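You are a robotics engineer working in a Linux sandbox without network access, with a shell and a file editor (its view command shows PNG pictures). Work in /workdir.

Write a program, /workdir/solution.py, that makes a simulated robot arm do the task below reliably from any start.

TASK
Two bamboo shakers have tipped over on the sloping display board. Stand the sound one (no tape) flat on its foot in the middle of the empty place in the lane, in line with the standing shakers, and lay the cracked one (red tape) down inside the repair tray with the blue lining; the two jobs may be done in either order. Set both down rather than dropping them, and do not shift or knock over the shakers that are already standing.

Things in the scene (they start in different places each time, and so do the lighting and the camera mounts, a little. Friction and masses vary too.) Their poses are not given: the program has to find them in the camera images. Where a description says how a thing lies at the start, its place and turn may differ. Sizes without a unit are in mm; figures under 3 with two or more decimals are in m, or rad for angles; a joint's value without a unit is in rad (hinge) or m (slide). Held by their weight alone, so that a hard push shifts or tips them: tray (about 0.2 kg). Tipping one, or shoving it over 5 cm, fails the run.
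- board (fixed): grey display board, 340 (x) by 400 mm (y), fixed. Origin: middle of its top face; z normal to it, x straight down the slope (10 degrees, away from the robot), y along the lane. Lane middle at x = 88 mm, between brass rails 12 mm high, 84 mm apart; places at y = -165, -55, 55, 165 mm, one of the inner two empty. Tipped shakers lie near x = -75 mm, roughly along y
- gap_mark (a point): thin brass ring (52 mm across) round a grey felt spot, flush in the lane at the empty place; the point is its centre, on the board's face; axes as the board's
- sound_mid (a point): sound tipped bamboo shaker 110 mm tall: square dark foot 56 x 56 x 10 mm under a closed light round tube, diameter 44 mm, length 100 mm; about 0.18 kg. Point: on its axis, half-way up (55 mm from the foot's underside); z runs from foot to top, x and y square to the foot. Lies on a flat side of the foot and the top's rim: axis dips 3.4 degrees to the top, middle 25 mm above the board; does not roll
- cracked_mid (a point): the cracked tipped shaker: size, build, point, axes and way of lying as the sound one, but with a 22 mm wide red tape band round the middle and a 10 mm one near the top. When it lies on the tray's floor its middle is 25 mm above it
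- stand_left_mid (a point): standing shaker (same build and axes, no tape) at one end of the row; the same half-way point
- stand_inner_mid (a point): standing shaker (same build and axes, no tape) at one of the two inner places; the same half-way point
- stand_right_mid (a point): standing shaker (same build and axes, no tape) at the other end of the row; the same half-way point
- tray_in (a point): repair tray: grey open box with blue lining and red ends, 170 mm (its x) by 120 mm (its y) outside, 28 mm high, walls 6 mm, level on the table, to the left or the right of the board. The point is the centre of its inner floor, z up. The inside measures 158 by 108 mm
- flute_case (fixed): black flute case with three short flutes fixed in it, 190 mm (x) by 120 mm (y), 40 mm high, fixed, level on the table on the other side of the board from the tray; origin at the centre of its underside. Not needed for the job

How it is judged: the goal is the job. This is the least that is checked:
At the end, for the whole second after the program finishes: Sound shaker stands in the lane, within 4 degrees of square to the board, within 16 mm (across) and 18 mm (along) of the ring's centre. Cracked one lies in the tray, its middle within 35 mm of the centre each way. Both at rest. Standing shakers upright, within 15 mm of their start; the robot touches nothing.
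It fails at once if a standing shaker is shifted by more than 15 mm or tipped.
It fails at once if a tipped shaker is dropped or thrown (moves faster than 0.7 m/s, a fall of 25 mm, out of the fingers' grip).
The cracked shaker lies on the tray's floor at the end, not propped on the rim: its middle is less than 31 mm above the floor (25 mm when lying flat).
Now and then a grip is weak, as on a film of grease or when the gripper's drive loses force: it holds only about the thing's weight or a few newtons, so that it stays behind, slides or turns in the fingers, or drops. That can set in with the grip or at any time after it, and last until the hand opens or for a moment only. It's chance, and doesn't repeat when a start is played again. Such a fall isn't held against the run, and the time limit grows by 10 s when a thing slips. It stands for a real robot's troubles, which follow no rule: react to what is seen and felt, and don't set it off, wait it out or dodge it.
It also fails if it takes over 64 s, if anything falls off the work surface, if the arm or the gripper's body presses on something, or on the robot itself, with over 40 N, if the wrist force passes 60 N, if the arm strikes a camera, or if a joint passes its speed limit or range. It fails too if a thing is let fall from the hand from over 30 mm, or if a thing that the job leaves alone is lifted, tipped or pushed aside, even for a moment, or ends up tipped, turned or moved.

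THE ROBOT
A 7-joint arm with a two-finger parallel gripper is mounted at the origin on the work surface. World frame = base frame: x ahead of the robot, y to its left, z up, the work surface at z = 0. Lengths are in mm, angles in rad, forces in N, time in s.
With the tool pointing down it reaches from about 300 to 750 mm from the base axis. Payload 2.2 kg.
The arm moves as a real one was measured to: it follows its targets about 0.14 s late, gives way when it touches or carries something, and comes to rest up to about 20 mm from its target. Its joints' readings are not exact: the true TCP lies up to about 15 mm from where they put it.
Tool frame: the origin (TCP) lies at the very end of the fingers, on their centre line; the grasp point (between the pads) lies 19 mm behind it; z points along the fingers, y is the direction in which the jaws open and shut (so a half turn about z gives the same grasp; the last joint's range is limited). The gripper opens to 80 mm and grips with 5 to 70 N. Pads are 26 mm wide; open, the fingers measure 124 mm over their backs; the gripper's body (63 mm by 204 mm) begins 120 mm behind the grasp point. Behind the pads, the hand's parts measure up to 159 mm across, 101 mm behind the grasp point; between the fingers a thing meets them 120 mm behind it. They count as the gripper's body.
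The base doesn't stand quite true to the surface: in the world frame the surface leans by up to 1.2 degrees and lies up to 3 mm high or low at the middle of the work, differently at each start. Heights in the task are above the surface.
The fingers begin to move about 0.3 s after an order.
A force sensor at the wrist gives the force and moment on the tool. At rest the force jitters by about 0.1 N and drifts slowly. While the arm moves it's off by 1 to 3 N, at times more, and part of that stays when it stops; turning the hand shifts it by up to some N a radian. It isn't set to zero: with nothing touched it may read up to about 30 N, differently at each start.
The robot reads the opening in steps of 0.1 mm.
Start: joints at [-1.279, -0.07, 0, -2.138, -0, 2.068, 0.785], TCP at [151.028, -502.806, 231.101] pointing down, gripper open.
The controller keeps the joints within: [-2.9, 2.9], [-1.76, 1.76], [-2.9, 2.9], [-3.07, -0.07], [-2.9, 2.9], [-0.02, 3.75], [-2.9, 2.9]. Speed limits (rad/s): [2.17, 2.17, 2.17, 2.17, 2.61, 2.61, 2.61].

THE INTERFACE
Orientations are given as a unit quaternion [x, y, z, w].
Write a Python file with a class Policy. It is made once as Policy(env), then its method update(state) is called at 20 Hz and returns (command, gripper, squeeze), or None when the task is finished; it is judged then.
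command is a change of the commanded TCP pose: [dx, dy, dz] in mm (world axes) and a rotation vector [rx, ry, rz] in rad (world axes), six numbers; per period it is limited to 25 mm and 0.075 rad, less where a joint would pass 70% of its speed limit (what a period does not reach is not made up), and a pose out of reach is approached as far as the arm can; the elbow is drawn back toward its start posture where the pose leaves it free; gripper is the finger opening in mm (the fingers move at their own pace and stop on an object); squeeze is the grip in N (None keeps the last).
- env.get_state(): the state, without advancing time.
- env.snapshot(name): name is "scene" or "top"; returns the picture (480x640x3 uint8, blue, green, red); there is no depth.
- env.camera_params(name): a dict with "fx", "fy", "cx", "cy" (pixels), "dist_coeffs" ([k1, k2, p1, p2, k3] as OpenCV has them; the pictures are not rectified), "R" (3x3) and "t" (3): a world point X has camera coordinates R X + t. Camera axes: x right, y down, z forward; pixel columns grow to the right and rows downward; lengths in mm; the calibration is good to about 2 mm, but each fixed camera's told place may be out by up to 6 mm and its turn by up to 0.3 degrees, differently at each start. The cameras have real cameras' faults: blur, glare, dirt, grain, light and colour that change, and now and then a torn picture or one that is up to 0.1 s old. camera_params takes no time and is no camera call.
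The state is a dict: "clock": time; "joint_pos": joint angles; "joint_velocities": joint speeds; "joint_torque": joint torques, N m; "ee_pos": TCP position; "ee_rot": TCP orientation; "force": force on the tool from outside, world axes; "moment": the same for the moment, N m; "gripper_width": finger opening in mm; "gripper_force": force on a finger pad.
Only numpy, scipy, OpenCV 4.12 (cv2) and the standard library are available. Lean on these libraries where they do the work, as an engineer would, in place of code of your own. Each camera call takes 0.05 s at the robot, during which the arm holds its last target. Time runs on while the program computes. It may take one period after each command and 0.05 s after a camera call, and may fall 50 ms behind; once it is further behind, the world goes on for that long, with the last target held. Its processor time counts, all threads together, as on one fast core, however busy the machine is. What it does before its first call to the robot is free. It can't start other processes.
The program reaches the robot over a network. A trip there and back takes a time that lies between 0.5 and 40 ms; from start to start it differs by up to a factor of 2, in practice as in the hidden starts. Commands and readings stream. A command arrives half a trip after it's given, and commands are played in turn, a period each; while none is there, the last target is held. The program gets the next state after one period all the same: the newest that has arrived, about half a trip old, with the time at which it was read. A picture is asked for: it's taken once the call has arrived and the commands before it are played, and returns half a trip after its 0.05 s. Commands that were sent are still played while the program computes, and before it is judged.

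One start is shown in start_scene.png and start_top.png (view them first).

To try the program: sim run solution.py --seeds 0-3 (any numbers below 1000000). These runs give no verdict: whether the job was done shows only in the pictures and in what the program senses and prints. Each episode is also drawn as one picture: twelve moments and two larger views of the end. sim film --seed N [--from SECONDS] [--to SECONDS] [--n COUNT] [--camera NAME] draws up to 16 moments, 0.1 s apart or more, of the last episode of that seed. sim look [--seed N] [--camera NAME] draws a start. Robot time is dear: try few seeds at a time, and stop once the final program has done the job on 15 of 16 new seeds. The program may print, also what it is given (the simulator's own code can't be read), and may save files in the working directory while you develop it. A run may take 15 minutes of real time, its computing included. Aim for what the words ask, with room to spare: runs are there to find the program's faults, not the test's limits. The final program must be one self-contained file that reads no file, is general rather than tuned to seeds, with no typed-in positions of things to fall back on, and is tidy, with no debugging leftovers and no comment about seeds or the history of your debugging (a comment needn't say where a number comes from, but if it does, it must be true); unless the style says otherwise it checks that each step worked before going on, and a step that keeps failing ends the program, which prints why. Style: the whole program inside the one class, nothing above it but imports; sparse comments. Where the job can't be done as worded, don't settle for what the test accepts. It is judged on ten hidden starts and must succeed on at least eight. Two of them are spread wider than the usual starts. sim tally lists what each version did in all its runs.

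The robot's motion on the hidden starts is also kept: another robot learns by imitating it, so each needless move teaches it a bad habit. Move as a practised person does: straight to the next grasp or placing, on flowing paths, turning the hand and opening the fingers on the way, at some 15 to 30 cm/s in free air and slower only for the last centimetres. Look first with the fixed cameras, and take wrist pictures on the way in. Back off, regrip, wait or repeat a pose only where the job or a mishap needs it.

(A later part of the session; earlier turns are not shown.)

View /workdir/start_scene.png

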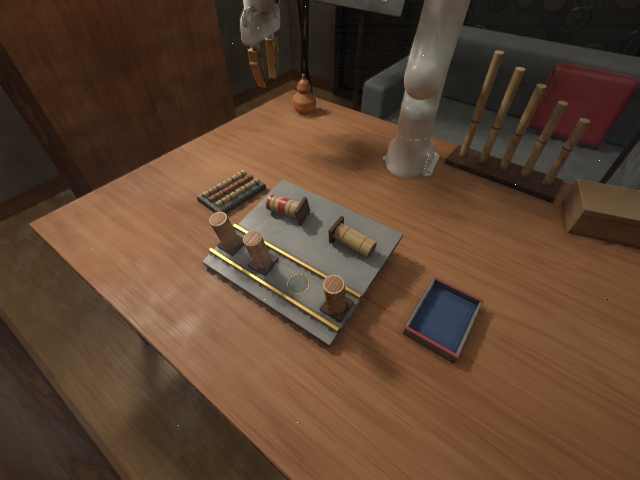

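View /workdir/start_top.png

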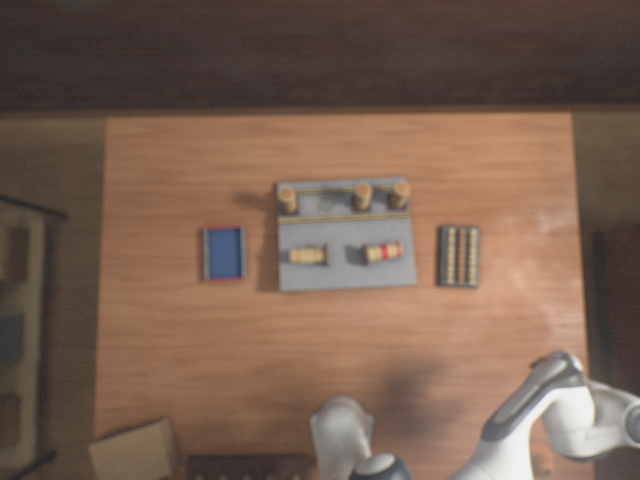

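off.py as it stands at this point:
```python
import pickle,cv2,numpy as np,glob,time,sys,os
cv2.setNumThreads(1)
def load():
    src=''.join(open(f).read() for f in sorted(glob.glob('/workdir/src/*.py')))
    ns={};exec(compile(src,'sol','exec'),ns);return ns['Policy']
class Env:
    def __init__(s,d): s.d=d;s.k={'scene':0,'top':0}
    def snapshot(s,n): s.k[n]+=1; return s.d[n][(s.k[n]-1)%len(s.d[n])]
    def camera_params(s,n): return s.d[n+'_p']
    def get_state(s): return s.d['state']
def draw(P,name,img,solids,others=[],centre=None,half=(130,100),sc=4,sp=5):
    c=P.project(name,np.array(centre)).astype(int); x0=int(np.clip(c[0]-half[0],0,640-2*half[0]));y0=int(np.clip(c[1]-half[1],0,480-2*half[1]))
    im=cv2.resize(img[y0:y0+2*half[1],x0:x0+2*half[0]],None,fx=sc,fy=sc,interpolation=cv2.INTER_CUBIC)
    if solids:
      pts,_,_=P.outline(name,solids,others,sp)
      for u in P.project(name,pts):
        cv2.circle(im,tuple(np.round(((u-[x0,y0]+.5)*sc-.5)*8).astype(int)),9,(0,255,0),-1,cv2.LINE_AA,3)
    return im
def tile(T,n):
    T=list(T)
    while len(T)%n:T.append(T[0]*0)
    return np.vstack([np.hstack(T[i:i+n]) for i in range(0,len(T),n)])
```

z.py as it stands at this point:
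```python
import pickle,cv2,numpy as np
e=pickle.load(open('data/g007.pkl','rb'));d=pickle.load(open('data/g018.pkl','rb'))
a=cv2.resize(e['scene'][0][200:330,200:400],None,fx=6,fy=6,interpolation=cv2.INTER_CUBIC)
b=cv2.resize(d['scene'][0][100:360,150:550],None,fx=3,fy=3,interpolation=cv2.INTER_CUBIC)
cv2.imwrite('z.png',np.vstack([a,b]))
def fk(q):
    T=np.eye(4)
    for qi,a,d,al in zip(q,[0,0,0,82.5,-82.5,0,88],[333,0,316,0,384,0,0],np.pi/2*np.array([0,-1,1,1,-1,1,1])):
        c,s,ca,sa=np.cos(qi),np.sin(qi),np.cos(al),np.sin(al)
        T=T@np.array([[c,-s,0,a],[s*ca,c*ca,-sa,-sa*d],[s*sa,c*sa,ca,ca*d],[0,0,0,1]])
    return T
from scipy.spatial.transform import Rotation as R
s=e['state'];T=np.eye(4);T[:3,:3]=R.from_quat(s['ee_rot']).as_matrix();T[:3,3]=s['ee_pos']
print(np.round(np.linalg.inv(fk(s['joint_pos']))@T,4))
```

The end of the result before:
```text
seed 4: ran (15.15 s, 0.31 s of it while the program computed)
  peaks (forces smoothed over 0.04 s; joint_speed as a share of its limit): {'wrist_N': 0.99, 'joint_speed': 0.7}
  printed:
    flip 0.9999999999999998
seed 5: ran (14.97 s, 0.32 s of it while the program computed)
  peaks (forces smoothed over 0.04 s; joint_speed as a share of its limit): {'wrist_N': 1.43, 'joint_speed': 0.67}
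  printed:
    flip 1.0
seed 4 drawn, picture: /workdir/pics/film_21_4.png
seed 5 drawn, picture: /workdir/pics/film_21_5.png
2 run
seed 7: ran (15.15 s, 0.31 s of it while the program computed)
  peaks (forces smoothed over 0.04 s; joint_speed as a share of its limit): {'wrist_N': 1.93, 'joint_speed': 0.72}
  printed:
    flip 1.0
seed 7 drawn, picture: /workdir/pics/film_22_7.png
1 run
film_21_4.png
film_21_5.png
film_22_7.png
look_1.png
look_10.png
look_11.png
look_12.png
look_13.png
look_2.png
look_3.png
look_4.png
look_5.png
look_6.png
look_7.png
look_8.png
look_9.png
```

```bash
cd /workdir; cat > t4.py <<'E'
from off import *
from scipy.spatial.transform import Rotation as R
Pol=load();T=[]
np.set_printoptions(precision=2,suppress=True,linewidth=220)
for i,f in enumerate(sorted(glob.glob('data/p*.pkl'))):
    d=pickle.load(open(f,'rb'));P=Pol.__new__(Pol);P.env=Env({**d['first'],'scene_p':d['scene_p'],'top_p':d['top_p']});v=P.survey0()
    for sh in d['shots']:
        st=sh['state'];H=P.pose(st['ee_pos'],R.from_quat(st['ee_rot']).as_rotvec())
        if i!=1: T+=[draw(P,n,sh[n],P.moved(sum(P.hand_model(st['gripper_width']),[]),H),centre=P.apply(H,[0,0,-80]),half=(62,62),sc=4) for n in P.cameras]
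    if i==1:
      for k,(st,N) in enumerate(d['log']):
        H=P.pose(st['ee_pos'],R.from_quat(st['ee_rot']).as_rotvec())
        if k%3==0:print(k,'%.2f'%st['clock'],N[:3,3].round(),(H-N)[:3,3].round(1),np.degrees(P.turn_between(N,H)).round(1),st['joint_pos'],st['force'].round(1),round(st['gripper_width'],1))
cv2.imwrite('z.png',tile(T,4))
E
python3 t4.py; python3 -c "import matplotlib"
```

View /workdir/z.png

```text
0 0.00 [ 151. -503.  230.] [-0. -0.  0.] [ 0.  0. -0.] [-1.28 -0.07  0.   -2.14  0.    2.07  0.78] [  4.4 -21.8  -4.2] 80.5
3 1.10 [ 153. -501.  230.] [-1.5 -2.1  0.2] [ 0.1  0.  -0. ] [-1.28 -0.07  0.   -2.14 -0.    2.07  0.78] [  4.5 -22.   -4.2] 80.5
6 1.25 [ 158. -493.  229.] [-7.  -9.6  0.8] [0.8 0.  0. ] [-1.28 -0.07  0.   -2.14  0.    2.07  0.79] [  3.7 -22.1  -3.6] 80.5
9 1.40 [ 170. -477.  228.] [-15.9 -23.   -0. ] [2.2 0.2 0.4] [-1.28 -0.07  0.01 -2.14 -0.    2.07  0.79] [  4.2 -23.2  -3.9] 80.0
12 1.55 [ 189. -451.  225.] [-24.1 -41.6  -2.3] [3.8 0.2 0.6] [-1.27 -0.08  0.02 -2.17 -0.    2.09  0.8 ] [  4.2 -22.6  -4.8] 80.0
15 1.70 [ 215. -416.  222.] [-29.8 -58.8  -2.6] [5.3 0.1 0.6] [-1.25 -0.12  0.05 -2.23 -0.    2.13  0.85] [  3.1 -22.4  -4.4] 80.0
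18 1.85 [ 246. -373.  217.] [-33.2 -71.6  -0.3] [ 6.6 -0.   0.6] [-1.21 -0.2   0.1  -2.33 -0.    2.19  0.93] [  5.2 -23.   -5.7] 80.0
21 2.00 [ 282. -323.  212.] [-35.  -78.4   2.6] [7.7 0.  0.7] [-1.17 -0.29  0.17 -2.44 -0.    2.24  1.04] [  4.7 -22.2  -2.8] 80.0
24 2.15 [ 321. -270.  207.] [-36.4 -78.9   4.1] [8.4 0.2 0.7] [-1.1  -0.39  0.26 -2.55  0.    2.3   1.19] [  3.9 -19.9  -2.4] 80.0
27 2.30 [ 361. -216.  202.] [-38.4 -74.    4.1] [8.6 0.5 0.7] [-1.03 -0.47  0.39 -2.63 -0.    2.34  1.37] [  4.4 -21.8  -5.1] 80.0
30 2.45 [ 399. -164.  196.] [-42.2 -67.    3.6] [8.2 0.8 0.6] [-0.96 -0.53  0.54 -2.67 -0.01  2.35  1.58] [  3.8 -21.9  -4.2] 80.0
33 2.60 [ 434. -117.  192.] [-47.3 -61.    2.3] [6.8 0.9 0.5] [-0.92 -0.54  0.7  -2.66 -0.06  2.35  1.8 ] [  6.  -18.8  -5. ] 80.0
36 2.75 [464. -76. 187.] [-49.6 -56.4   4.2] [4.2 0.2 0.8] [-0.92 -0.52  0.87 -2.62 -0.13  2.34  2.02] [  4.2 -18.8  -6.9] 80.0
39 2.90 [487. -44. 184.] [-48.3 -47.1   5.5] [1.6 0.1 1.2] [-0.96 -0.47  1.05 -2.54 -0.23  2.29  2.22] [  5.3 -18.5  -7.3] 80.0
42 3.05 [504. -22. 182.] [-42.6 -36.6   2. ] [-0.4  0.4  1.5] [-1.07 -0.39  1.25 -2.44 -0.35  2.22  2.39] [  4.6 -17.6  -8.9] 80.0
45 3.20 [513.  -9. 181.] [-34.5 -27.3  -5.3] [-0.1  0.9  1.3] [-1.25 -0.31  1.47 -2.35 -0.42  2.16  2.49] [  5.3 -18.8  -6.3] 80.0
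48 3.35 [517.  -3. 180.] [-20.  -20.4  -6.2] [1.2 0.6 1.2] [-1.42 -0.28  1.65 -2.28 -0.42  2.15  2.5 ] [  5.5 -18.1  -6.9] 80.0
51 3.50 [518.  -2. 180.] [-10.1 -13.2  -4.1] [ 2.1 -0.   0.7] [-1.49 -0.29  1.72 -2.25 -0.4   2.14  2.5 ] [  4.3 -19.1  -7.7] 80.0
54 3.65 [518.  -2. 180.] [-8.7 -8.5 -4.2] [ 2.4 -0.1  0.3] [-1.5  -0.31  1.73 -2.24 -0.37  2.14  2.49] [  4.1 -17.8  -7.9] 80.0
57 3.80 [518.  -2. 180.] [-10.   -7.9  -5.4] [2.1 0.1 0.1] [-1.5  -0.34  1.73 -2.23 -0.34  2.14  2.47] [  4.4 -19.1  -7.5] 80.0
60 3.95 [518.  -2. 180.] [-11.1  -8.   -6.4] [ 1.8  0.4 -0.1] [-1.5  -0.36  1.73 -2.23 -0.32  2.14  2.46] [  3.9 -18.5  -7.5] 80.0
63 4.10 [518.  -2. 180.] [-11.5  -9.   -6.5] [ 1.5  0.6 -0.2] [-1.5  -0.38  1.72 -2.23 -0.3   2.14  2.44] [  4.1 -18.5  -7.2] 80.0
66 4.25 [518.  -2. 180.] [-11.8  -9.8  -6. ] [ 1.4  0.7 -0.4] [-1.49 -0.4   1.72 -2.23 -0.28  2.14  2.43] [  4.3 -18.2  -7.3] 80.0
69 4.56 [517.  -2. 172.] [-10.6 -10.3   2.7] [ 1.2  0.8 -0.4] [-1.49 -0.42  1.71 -2.23 -0.26  2.14  2.41] [  4.3 -18.4  -7.5] 80.0
72 4.71 [514.  -2. 154.] [-7.1 -8.9 18.8] [ 1.5  0.7 -0.5] [-1.49 -0.43  1.71 -2.23 -0.24  2.14  2.41] [  4.5 -18.3  -7. ] 80.0
75 4.86 [511.  -1. 142.] [-5.8 -5.7 23.2] [ 1.9  0.5 -0.3] [-1.49 -0.44  1.72 -2.24 -0.22  2.17  2.4 ] [  3.6 -17.4  -6.2] 80.0
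78 5.01 [511.  -1. 141.] [-9.5 -3.5 10.1] [ 1.8  0.5 -0.2] [-1.5  -0.47  1.74 -2.26 -0.19  2.2   2.4 ] [  3.6 -18.   -8.5] 80.0
81 5.16 [511.  -1. 141.] [-11.7  -5.7   2.5] [ 1.2  0.5 -0.3] [-1.51 -0.5   1.76 -2.27 -0.18  2.22  2.4 ] [  5.2 -18.5  -7.7] 80.0
84 5.31 [511.  -1. 141.] [-11.6  -7.    1.4] [ 0.8  0.5 -0.3] [-1.51 -0.51  1.76 -2.28 -0.16  2.22  2.39] [  4.7 -18.7  -7.9] 80.0
87 5.46 [511.  -1. 141.] [-11.7  -6.7   0.6] [ 0.8  0.6 -0.3] [-1.51 -0.52  1.76 -2.28 -0.15  2.22  2.39] [  4.5 -18.1  -7.9] 80.0
90 5.61 [511.  -1. 141.] [-11.9  -6.1  -0.1] [ 1.   0.6 -0.3] [-1.51 -0.52  1.76 -2.28 -0.15  2.22  2.38] [  4.4 -18.6  -8.2] 80.0
93 5.92 [511.  -1. 141.] [-12.2  -5.9  -1.2] [ 1.   0.8 -0.3] [-1.51 -0.53  1.76 -2.28 -0.13  2.23  2.37] [  4.4 -18.7  -7.6] 80.0
96 6.08 [513.  -2. 141.] [-14.1  -5.4  -1.4] [0.3 1.5 0.8] [-1.51 -0.54  1.76 -2.28 -0.13  2.23  2.37] [  4.6 -18.7  -7.5] 80.0
99 6.22 [519.  -3. 141.] [-19.2  -3.6  -2. ] [-1.3  3.2  3.3] [-1.51 -0.54  1.75 -2.28 -0.11  2.23  2.37] [  4.1 -18.4  -7.7] 79.6
102 6.38 [529.  -6. 141.] [-26.8  -1.7  -3.5] [-3.5  5.8  7.3] [-1.52 -0.54  1.75 -2.28 -0.08  2.24  2.37] [  4.2 -17.6  -7.8] 67.6
105 6.53 [543. -10. 141.] [-33.8  -0.9  -4.4] [-6.1  8.4 11.6] [-1.55 -0.54  1.74 -2.27 -0.02  2.26  2.39] [  5.3 -19.1  -8.6] 52.6
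108 6.67 [561. -14. 141.] [-38.   -1.8  -3.9] [-9.  10.4 15.1] [-1.59 -0.54  1.73 -2.25  0.06  2.29  2.44] [  6.1 -18.4  -6. ] 44.5
111 6.83 [582. -20. 141.] [-40.1  -5.   -3. ] [-12.1  12.2  18. ] [-1.64 -0.54  1.73 -2.24  0.16  2.34  2.5 ] [  5.1 -19.6  -7.4] 44.0
114 6.97 [603. -25. 141.] [-41.9  -9.9  -1.6] [-15.3  14.2  20.7] [-1.7  -0.54  1.73 -2.24  0.27  2.4   2.57] [  6.2 -19.6  -6.5] 44.0
117 7.12 [624. -31. 141.] [-42.2 -11.5  -2.5] [-17.4  15.9  23.1] [-1.77 -0.52  1.76 -2.24  0.39  2.47  2.64] [  4.5 -21.7  -4.1] 44.0
120 7.28 [643. -36. 141.] [-39.  -11.   -3.5] [-18.3  16.8  24.4] [-1.85 -0.49  1.82 -2.24  0.52  2.55  2.69] [  6.4 -22.8  -2.6] 44.0
123 7.42 [659. -40. 141.] [-32.  -10.1  -3.3] [-17.8  16.2  23.9] [-1.94 -0.46  1.89 -2.24  0.68  2.65  2.73] [  6.  -23.8  -2.9] 44.0
126 7.58 [670. -43. 141.] [-24.  -10.   -3.6] [-15.8  14.2  21.3] [-2.02 -0.44  1.98 -2.24  0.87  2.75  2.74] [  5.  -23.8  -4.4] 44.0
129 7.72 [677. -45. 141.] [-19.7 -10.7  -6.5] [-12.8  12.   16.9] [-2.1  -0.43  2.08 -2.24  1.06  2.83  2.73] [  5.9 -23.7  -4.8] 44.0
132 7.88 [680. -46. 141.] [-18.1 -10.8  -9.1] [-10.   10.   13.4] [-2.14 -0.43  2.13 -2.23  1.23  2.88  2.69] [  4.8 -25.   -4.1] 44.0
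135 8.03 [681. -46. 141.] [-15.   -9.4  -6.7] [-7.6  8.2 11.1] [-2.15 -0.43  2.14 -2.23  1.34  2.88  2.65] [  5.1 -23.5  -3.4] 44.0
138 8.18 [681. -46. 141.] [-12.6  -9.2  -3.6] [-6.5  7.1 10.1] [-2.15 -0.43  2.14 -2.22  1.39  2.88  2.63] [  4.6 -24.6  -3.7] 44.0
141 8.32 [681. -46. 141.] [-12.3  -9.2  -1. ] [-5.9  6.7  9.8] [-2.13 -0.43  2.11 -2.22  1.42  2.87  2.62] [  4.5 -24.2  -3.3] 44.0
144 8.47 [681. -46. 141.] [-12.6  -8.6  -0.2] [-5.6  6.6  9.7] [-2.1  -0.45  2.08 -2.22  1.44  2.85  2.61] [  4.7 -24.4  -3.3] 44.0
147 8.62 [681. -46. 141.] [-13.2  -8.1  -1. ] [-5.6  6.7  9.7] [-2.07 -0.47  2.05 -2.22  1.45  2.83  2.61] [  4.7 -24.2  -3.7] 44.0
150 8.78 [681. -46. 141.] [-13.3  -8.1  -2. ] [-5.6  6.8  9.7] [-2.05 -0.49  2.02 -2.22  1.47  2.81  2.61] [  5.  -24.4  -3.5] 44.0
153 9.08 [676. -46. 144.] [-8.1 -8.9 -5.1] [-6.   6.8  9.6] [-2.03 -0.52  2.   -2.22  1.49  2.79  2.61] [  4.2 -24.3  -3.4] 44.0
156 9.23 [664. -45. 151.] [  4.5 -10.   -9.9] [-6.   6.7  9.6] [-2.02 -0.53  1.98 -2.22  1.5   2.77  2.61] [  4.3 -24.5  -3.8] 44.0
159 9.38 [649. -44. 159.] [ 16.9 -12.5 -11.2] [-6.5  6.4  9.6] [-1.97 -0.53  1.93 -2.23  1.5   2.77  2.61] [  4.9 -23.8  -4. ] 51.7
162 9.53 [639. -43. 165.] [ 17.5 -14.7  -8.4] [-7.3  6.1  9.4] [-1.9  -0.53  1.86 -2.26  1.5   2.77  2.61] [  4.4 -25.   -4.4] 66.3
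165 9.68 [637. -43. 166.] [  8.4 -13.4  -2.4] [-7.8  6.   9.4] [-1.81 -0.53  1.78 -2.3   1.5   2.77  2.61] [  4.1 -24.7  -2.2] 78.7
168 9.83 [637. -43. 166.] [  0.7 -10.3  -0. ] [-7.6  6.   9.5] [-1.76 -0.52  1.74 -2.33  1.5   2.77  2.61] [  3.6 -24.1  -2.7] 80.0
171 9.98 [637. -43. 166.] [ -2.  -10.1  -1. ] [-7.4  6.1  9.5] [-1.75 -0.52  1.73 -2.33  1.5   2.77  2.61] [  4.4 -24.3  -3.5] 80.0
174 10.13 [637. -43. 166.] [ -2.6 -10.9  -1.2] [-7.4  6.1  9.4] [-1.75 -0.52  1.73 -2.34  1.5   2.77  2.61] [  4.7 -24.2  -3.5] 80.0
177 10.28 [637. -43. 166.] [ -2.5 -11.   -1.2] [-7.4  6.1  9.4] [-1.75 -0.52  1.73 -2.34  1.5   2.77  2.61] [  4.6 -24.5  -3.7] 80.0
180 10.43 [637. -43. 166.] [ -2.5 -11.   -1.1] [-7.4  6.1  9.4] [-1.75 -0.52  1.73 -2.34  1.5   2.77  2.61] [  4.6 -24.2  -3.9] 80.0
183 10.75 [636. -44. 166.] [ -1.6 -10.4  -0.9] [-7.3  5.8  8.8] [-1.75 -0.52  1.73 -2.34  1.5   2.77  2.61] [  4.5 -24.3  -3.6] 80.0
186 10.90 [633. -47. 166.] [ 1.8 -8.  -0.1] [-6.9  4.8  6.8] [-1.75 -0.52  1.73 -2.34  1.49  2.77  2.61] [  3.9 -24.1  -3.8] 80.0
189 11.05 [626. -54. 165.] [ 6.9 -4.3  0.8] [-6.6  3.2  3.7] [-1.75 -0.52  1.72 -2.34  1.47  2.76  2.6 ] [  4.9 -23.4  -3. ] 80.0
192 11.20 [615. -64. 163.] [12.2  0.1  1.6] [-6.5  1.5  0.5] [-1.75 -0.52  1.69 -2.34  1.41  2.71  2.58] [  5.1 -23.7  -3.7] 80.0
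195 11.35 [602. -77. 161.] [16.1  5.3  2.7] [-6.3 -0.3 -2.2] [-1.75 -0.5   1.65 -2.35  1.31  2.65  2.54] [  5.4 -23.7  -3.4] 80.0
198 11.50 [585. -92. 159.] [15.6  9.5  0.5] [-6.1 -1.6 -4.3] [-1.77 -0.47  1.61 -2.34  1.17  2.56  2.47] [  4.7 -22.1  -3.9] 80.0
201 11.65 [ 568. -108.  156.] [13.4 11.8 -3.3] [-5.5 -2.7 -5.3] [-1.83 -0.44  1.6  -2.32  1.02  2.46  2.38] [  7.  -23.   -2.8] 80.0
204 11.80 [ 550. -125.  154.] [12.  11.6 -3.4] [-4.5 -3.7 -5.3] [-1.92 -0.41  1.62 -2.28  0.87  2.34  2.27] [  4.7 -24.8  -3.4] 80.0
207 11.95 [ 534. -140.  151.] [11.9 11.2 -2.4] [-3.3 -4.5 -4.1] [-2.04 -0.4   1.68 -2.21  0.74  2.23  2.15] [  6.1 -23.8  -3.6] 80.0
210 12.10 [ 520. -153.  149.] [11.3 11.6 -0.5] [-2.  -4.9 -1.9] [-2.14 -0.4   1.75 -2.15  0.64  2.14  2.03] [  7.5 -22.1  -3.2] 80.0
213 12.25 [ 509. -163.  148.] [ 9.  11.9  2.2] [-0.9 -4.8  0.9] [-2.21 -0.41  1.8  -2.11  0.57  2.07  1.91] [  7.7 -22.3  -3.5] 80.0
216 12.40 [ 502. -169.  147.] [4.9 9.3 2.7] [-0.6 -4.   4.1] [-2.25 -0.42  1.82 -2.08  0.51  2.02  1.81] [  7.1 -22.9  -2.4] 80.0
219 12.55 [ 499. -172.  146.] [0.4 5.5 0.9] [-1.1 -2.7  7.4] [-2.26 -0.45  1.83 -2.06  0.48  1.99  1.74] [  6.5 -22.6  -5.1] 80.0
222 12.70 [ 498. -173.  146.] [-3.2  2.1 -1.5] [-1.9 -1.4 10.1] [-2.26 -0.48  1.83 -2.05  0.47  1.98  1.69] [  6.7 -21.6  -4.6] 80.0
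225 12.85 [ 498. -173.  146.] [-4.8  0.2 -3.5] [-2.4 -0.6 11.5] [-2.26 -0.5   1.83 -2.05  0.47  1.97  1.67] [  6.8 -21.7  -4.1] 80.0
228 13.00 [ 498. -173.  146.] [-5.5 -0.7 -4.4] [-2.6 -0.2 12.1] [-2.26 -0.51  1.83 -2.04  0.47  1.97  1.66] [  6.5 -21.8  -4.5] 80.0
231 13.15 [ 498. -173.  146.] [-6.  -1.6 -4.4] [-2.8  0.1 12.3] [-2.26 -0.52  1.83 -2.04  0.47  1.96  1.66] [  6.2 -21.3  -4.6] 80.0
234 13.30 [ 498. -173.  146.] [-6.9 -2.9 -3.9] [-2.8  0.2 12.4] [-2.26 -0.52  1.83 -2.04  0.47  1.96  1.65] [  6.4 -21.6  -4.6] 80.0
237 13.45 [ 498. -173.  146.] [-7.6 -4.1 -3.4] [-2.9  0.4 12.4] [-2.26 -0.52  1.83 -2.04  0.47  1.96  1.65] [  6.8 -21.6  -4.3] 80.0
Traceback (most recent call last):
  File "<string>", line 1, in <module>
    import matplotlib
ModuleNotFoundError: No module named 'matplotlib'
```

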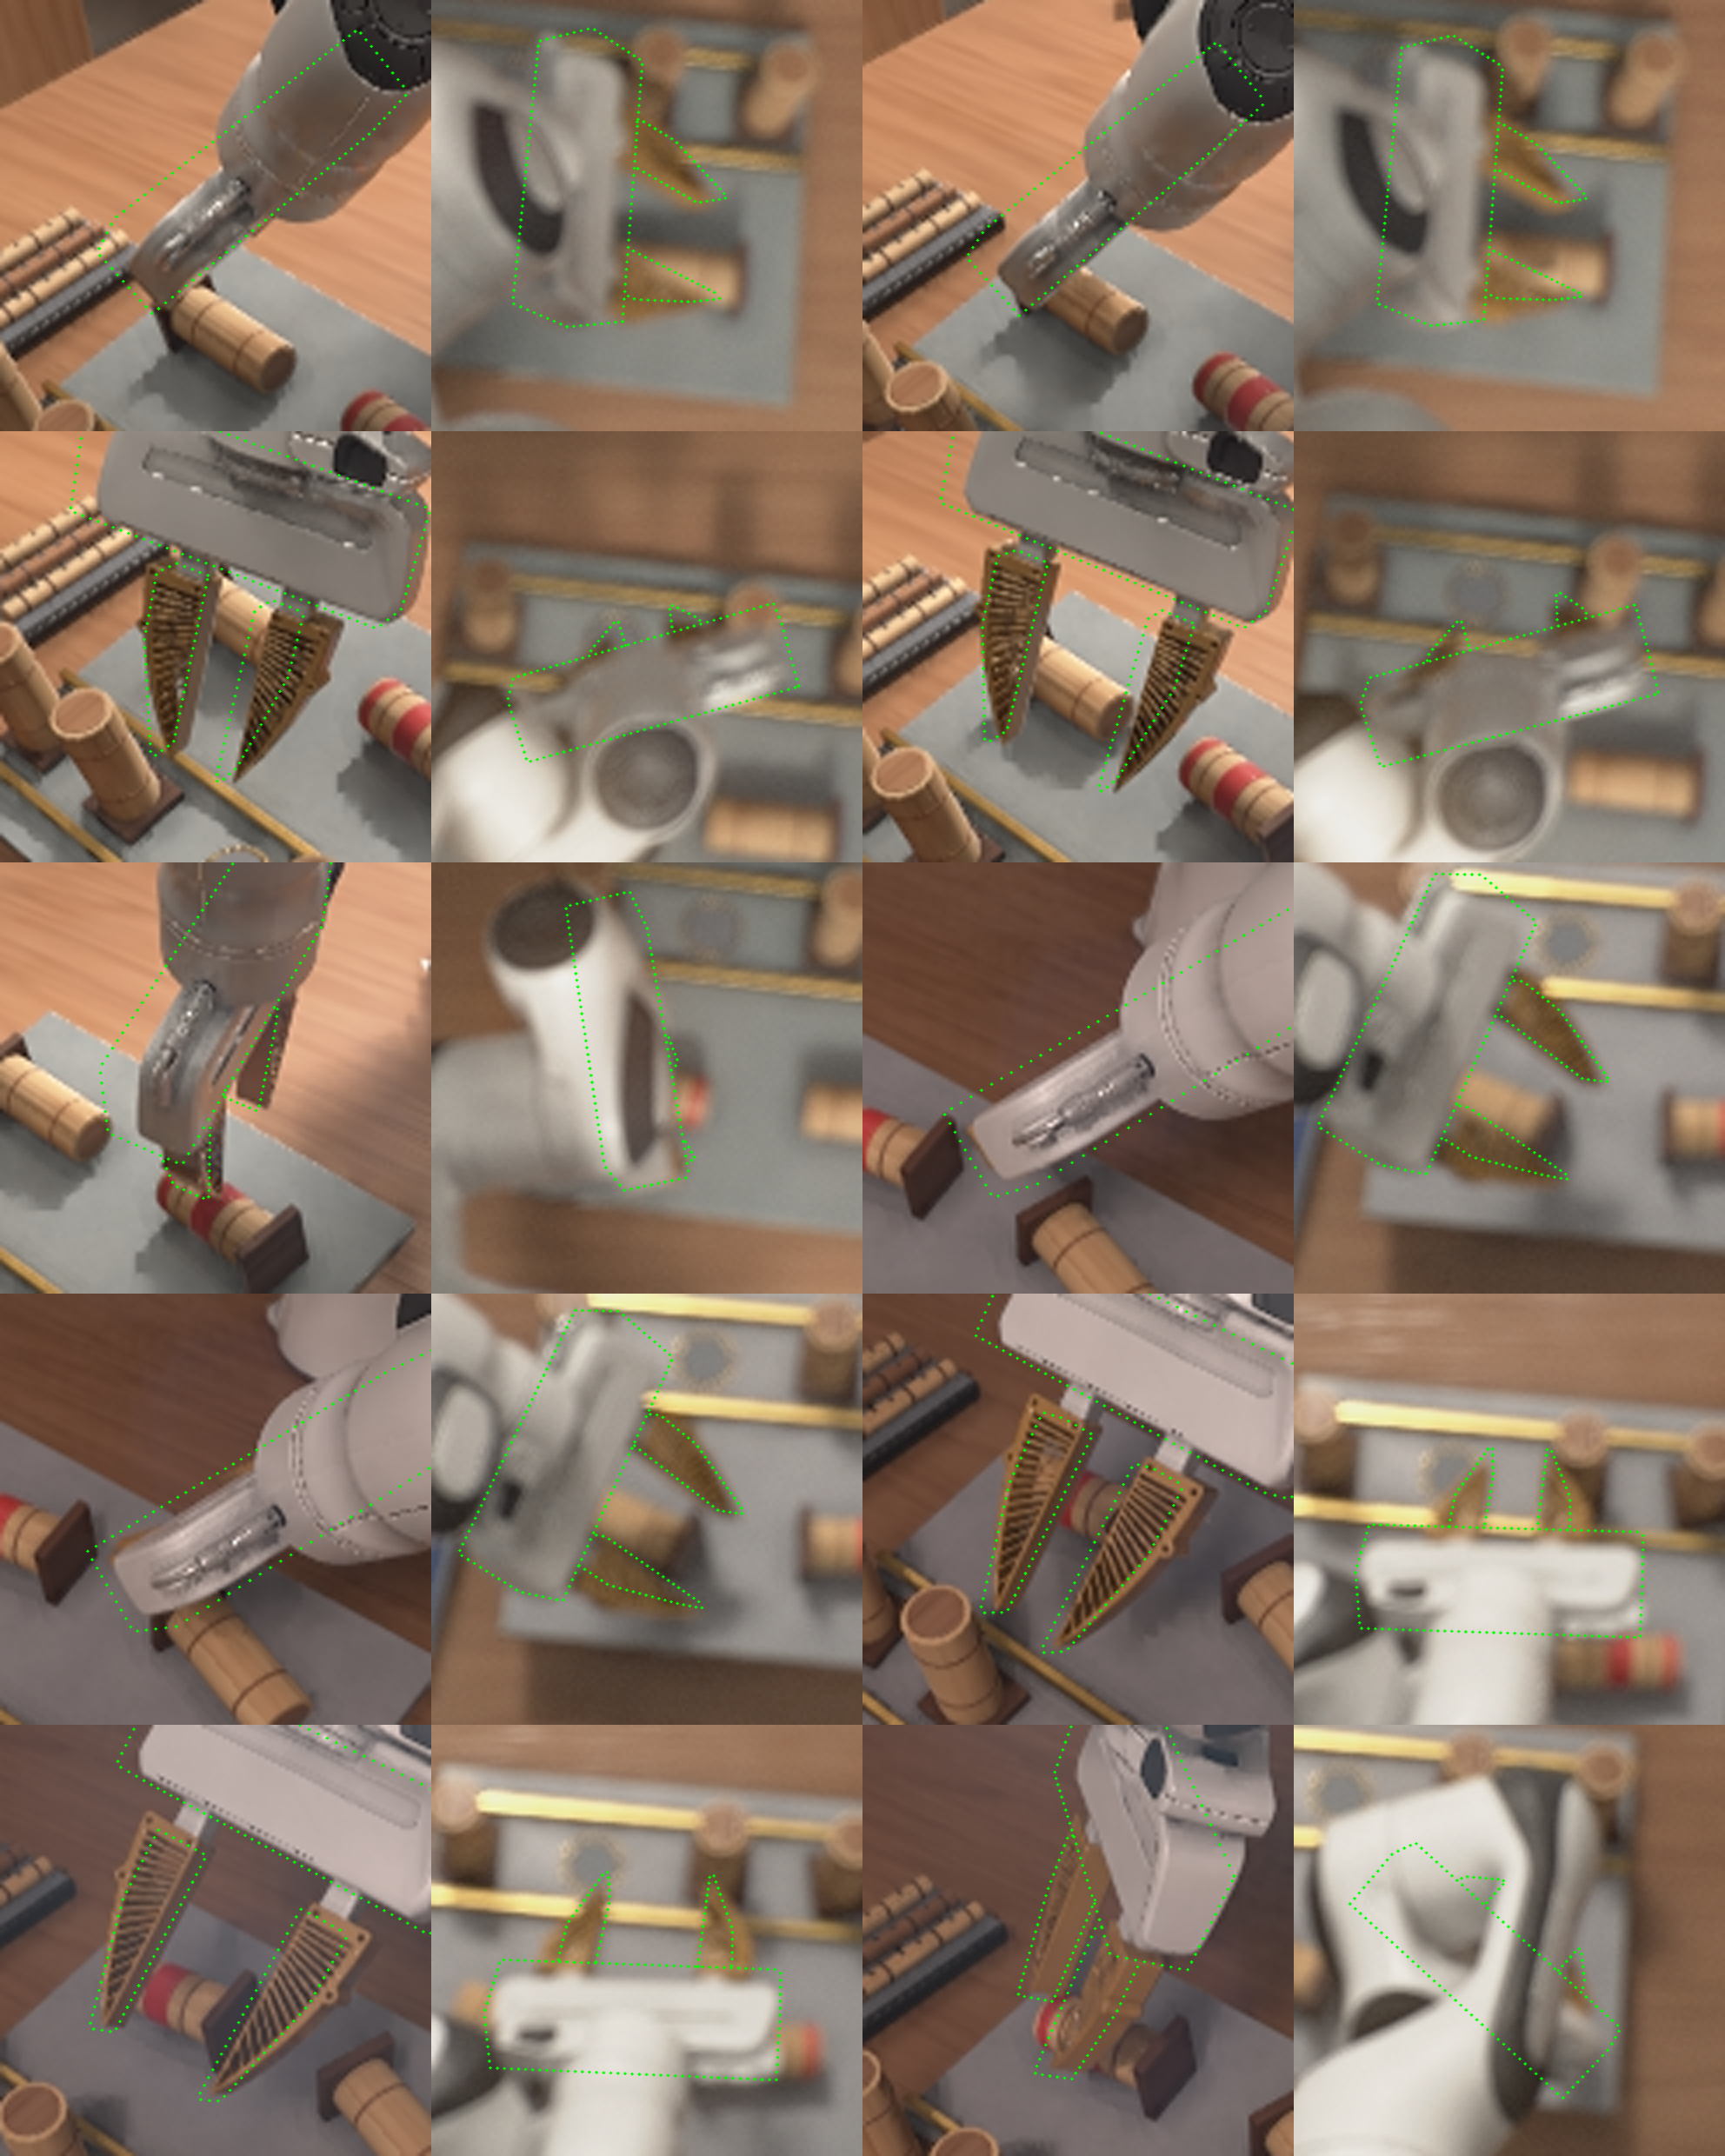

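```bash
cd /workdir; cat >> src/c_geom.py <<'E'
    def links(self, joints):
        """Frames of the seven joints and of the TCP."""
        frames, T = [], np.eye(4)
        for q, a, d, twist in zip(joints, (0, 0, 0, 82.5, -82.5, 0, 88), (333, 0, 316, 0, 384, 0, 0),
                                  (0, -1, 1, 1, -1, 1, 1)):
            c, s, ca, sa = np.cos(q), np.sin(q), 1 - abs(twist), twist
            T = T @ np.array([[c, -s, 0, a], [s * ca, c * ca, -sa, -sa * d], [s * sa, c * sa, ca, ca * d], [0, 0, 0, 1]])
            frames.append(T)
        return np.array(frames + [T @ self.pose((0, 0, 312.3), (0, 0, -.785))])

E
cat > t5.py <<'E'
from off import *
from scipy.spatial.transform import Rotation as R
Pol=load();P=Pol.__new__(Pol)
np.set_printoptions(precision=2,suppress=True,linewidth=220)
q0=np.array([-1.279,-0.07,0,-2.138,0,2.068,0.785]);vm=np.array([2.17]*4+[2.61]*3)*.7*.05
def step(q,T,k,its=3):
    qs=q.copy()
    for it in range(its):
        F=P.links(q);H=F[-1];z=F[:7,:3,2];J=np.vstack([np.cross(z,H[:3,3]-F[:7,:3,3]).T/1000,z.T])
        e=np.r_[(T-H)[:3,3]/1000,P.turn_between(H,T)];Ji=np.linalg.pinv(J)
        q=q+Ji@e+(k*(np.eye(7)-Ji@J)@(q0-q) if it==0 else 0)
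    d=q-qs;return qs+d/max(1,np.max(abs(d)/vm))
for f in sorted(glob.glob('data/p*.pkl')):
  d=pickle.load(open(f,'rb'))
  for k in (0,.01,.02,.03,.05,.07,.1,.15,.2):
    q=q0.copy();prev=d['log'][0][1];Q=[]
    for st,N in d['log']:
        H=P.links(q)[-1];T=P.pose(turn=P.turn_between(prev,N))@H;T[:3,3]=H[:3,3]+(N-prev)[:3,3];prev=N
        q=step(q,T,k);Q.append(q)
    Q=np.array(Q);M=np.array([s['joint_pos'] for s,_ in d['log']])
    print(k,abs(Q[:-4]-M[4:]).mean(0),abs(Q[:-4]-M[4:]).max(0))
E
python3 t5.py
cat > z.py <<'E'
from off import *
T=[]
for f,k,c in (('p000',3,(300,130)),('p002',2,(300,150)),('p001',3,(320,150)),('p001',4,(290,120)),('p002',4,(300,130)),('p001',1,(350,150))):
    d=pickle.load(open('data/%s.pkl'%f,'rb'));T.append(d['shots'][k]['scene'][0:300,200:480])
cv2.imwrite('z.png',cv2.resize(tile(T,3),None,fx=2.4,fy=2.4,interpolation=cv2.INTER_CUBIC))
E
python3 z.py
```

View /workdir/z.png

```text
0 [1.4  0.19 1.39 0.05 0.89 0.24 0.88] [3.15 0.4  3.12 0.17 2.37 0.61 2.22]
0.01 [0.78 0.19 0.77 0.08 0.46 0.25 0.53] [1.71 0.48 1.73 0.2  1.74 0.6  1.74]
0.02 [0.67 0.17 0.7  0.08 0.26 0.24 0.36] [1.56 0.48 1.58 0.19 1.41 0.63 1.46]
0.03 [0.68 0.17 0.72 0.07 0.18 0.24 0.29] [1.5  0.48 1.52 0.2  1.26 0.64 1.34]
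0.05 [0.71 0.16 0.76 0.06 0.15 0.24 0.23] [1.57 0.48 1.56 0.2  1.12 0.65 1.22]
0.07 [0.7  0.16 0.75 0.06 0.13 0.23 0.22] [1.71 0.48 1.7  0.2  1.05 0.64 1.16]
0.1 [0.7  0.17 0.74 0.06 0.13 0.23 0.24] [1.84 0.48 1.84 0.2  0.98 0.62 1.1 ]
0.15 [0.69 0.18 0.72 0.07 0.14 0.24 0.25] [1.95 0.47 1.93 0.21 0.91 0.61 1.03]
0.2 [0.69 0.19 0.71 0.09 0.15 0.25 0.27] [2.01 0.47 1.98 0.22 0.87 0.6  0.99]
0 [0.2  0.17 0.24 0.04 0.15 0.12 0.14] [0.56 0.46 0.68 0.1  0.37 0.4  0.33]
0.01 [0.05 0.13 0.05 0.04 0.25 0.04 0.09] [0.18 0.3  0.16 0.09 0.51 0.12 0.2 ]
0.02 [0.06 0.19 0.08 0.04 0.3  0.06 0.1 ] [0.24 0.34 0.26 0.09 0.58 0.17 0.28]
0.03 [0.07 0.21 0.09 0.04 0.32 0.07 0.12] [0.26 0.41 0.28 0.09 0.61 0.2  0.33]
0.05 [0.07 0.24 0.09 0.04 0.34 0.08 0.13] [0.26 0.48 0.3  0.09 0.62 0.22 0.37]
0.07 [0.07 0.25 0.1  0.04 0.36 0.08 0.14] [0.27 0.51 0.3  0.09 0.63 0.22 0.41]
0.1 [0.07 0.26 0.1  0.04 0.37 0.08 0.14] [0.27 0.56 0.3  0.09 0.62 0.23 0.44]
0.15 [0.07 0.26 0.1  0.04 0.37 0.08 0.15] [0.27 0.61 0.31 0.09 0.66 0.23 0.48]
0.2 [0.07 0.27 0.1  0.04 0.38 0.08 0.15] [0.27 0.63 0.31 0.09 0.69 0.24 0.49]
0 [0.29 0.29 0.28 0.16 0.23 0.32 0.24] [1.21 0.75 1.17 0.6  1.19 0.71 1.28]
0.01 [0.16 0.2  0.24 0.06 0.34 0.32 0.42] [0.95 0.71 1.37 0.16 2.05 1.98 2.82]
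0.02 [0.16 0.25 0.26 0.07 0.37 0.35 0.44] [0.97 0.7  1.37 0.16 2.03 1.99 2.8 ]
0.03 [0.17 0.28 0.28 0.08 0.38 0.37 0.46] [0.98 0.71 1.37 0.16 2.   2.   2.78]
0.05 [0.17 0.31 0.3  0.09 0.39 0.39 0.47] [0.96 0.72 1.37 0.18 1.98 2.03 2.78]
0.07 [0.16 0.32 0.31 0.09 0.39 0.41 0.47] [0.95 0.74 1.37 0.2  1.96 2.06 2.79]
0.1 [0.16 0.33 0.31 0.1  0.39 0.42 0.47] [0.93 0.75 1.37 0.22 1.94 2.08 2.79]
0.15 [0.16 0.34 0.32 0.1  0.39 0.43 0.48] [0.92 0.77 1.37 0.24 1.93 2.1  2.8 ]
0.2 [0.16 0.35 0.32 0.11 0.4  0.43 0.48] [0.91 0.78 1.37 0.25 1.93 2.11 2.8 ]
```

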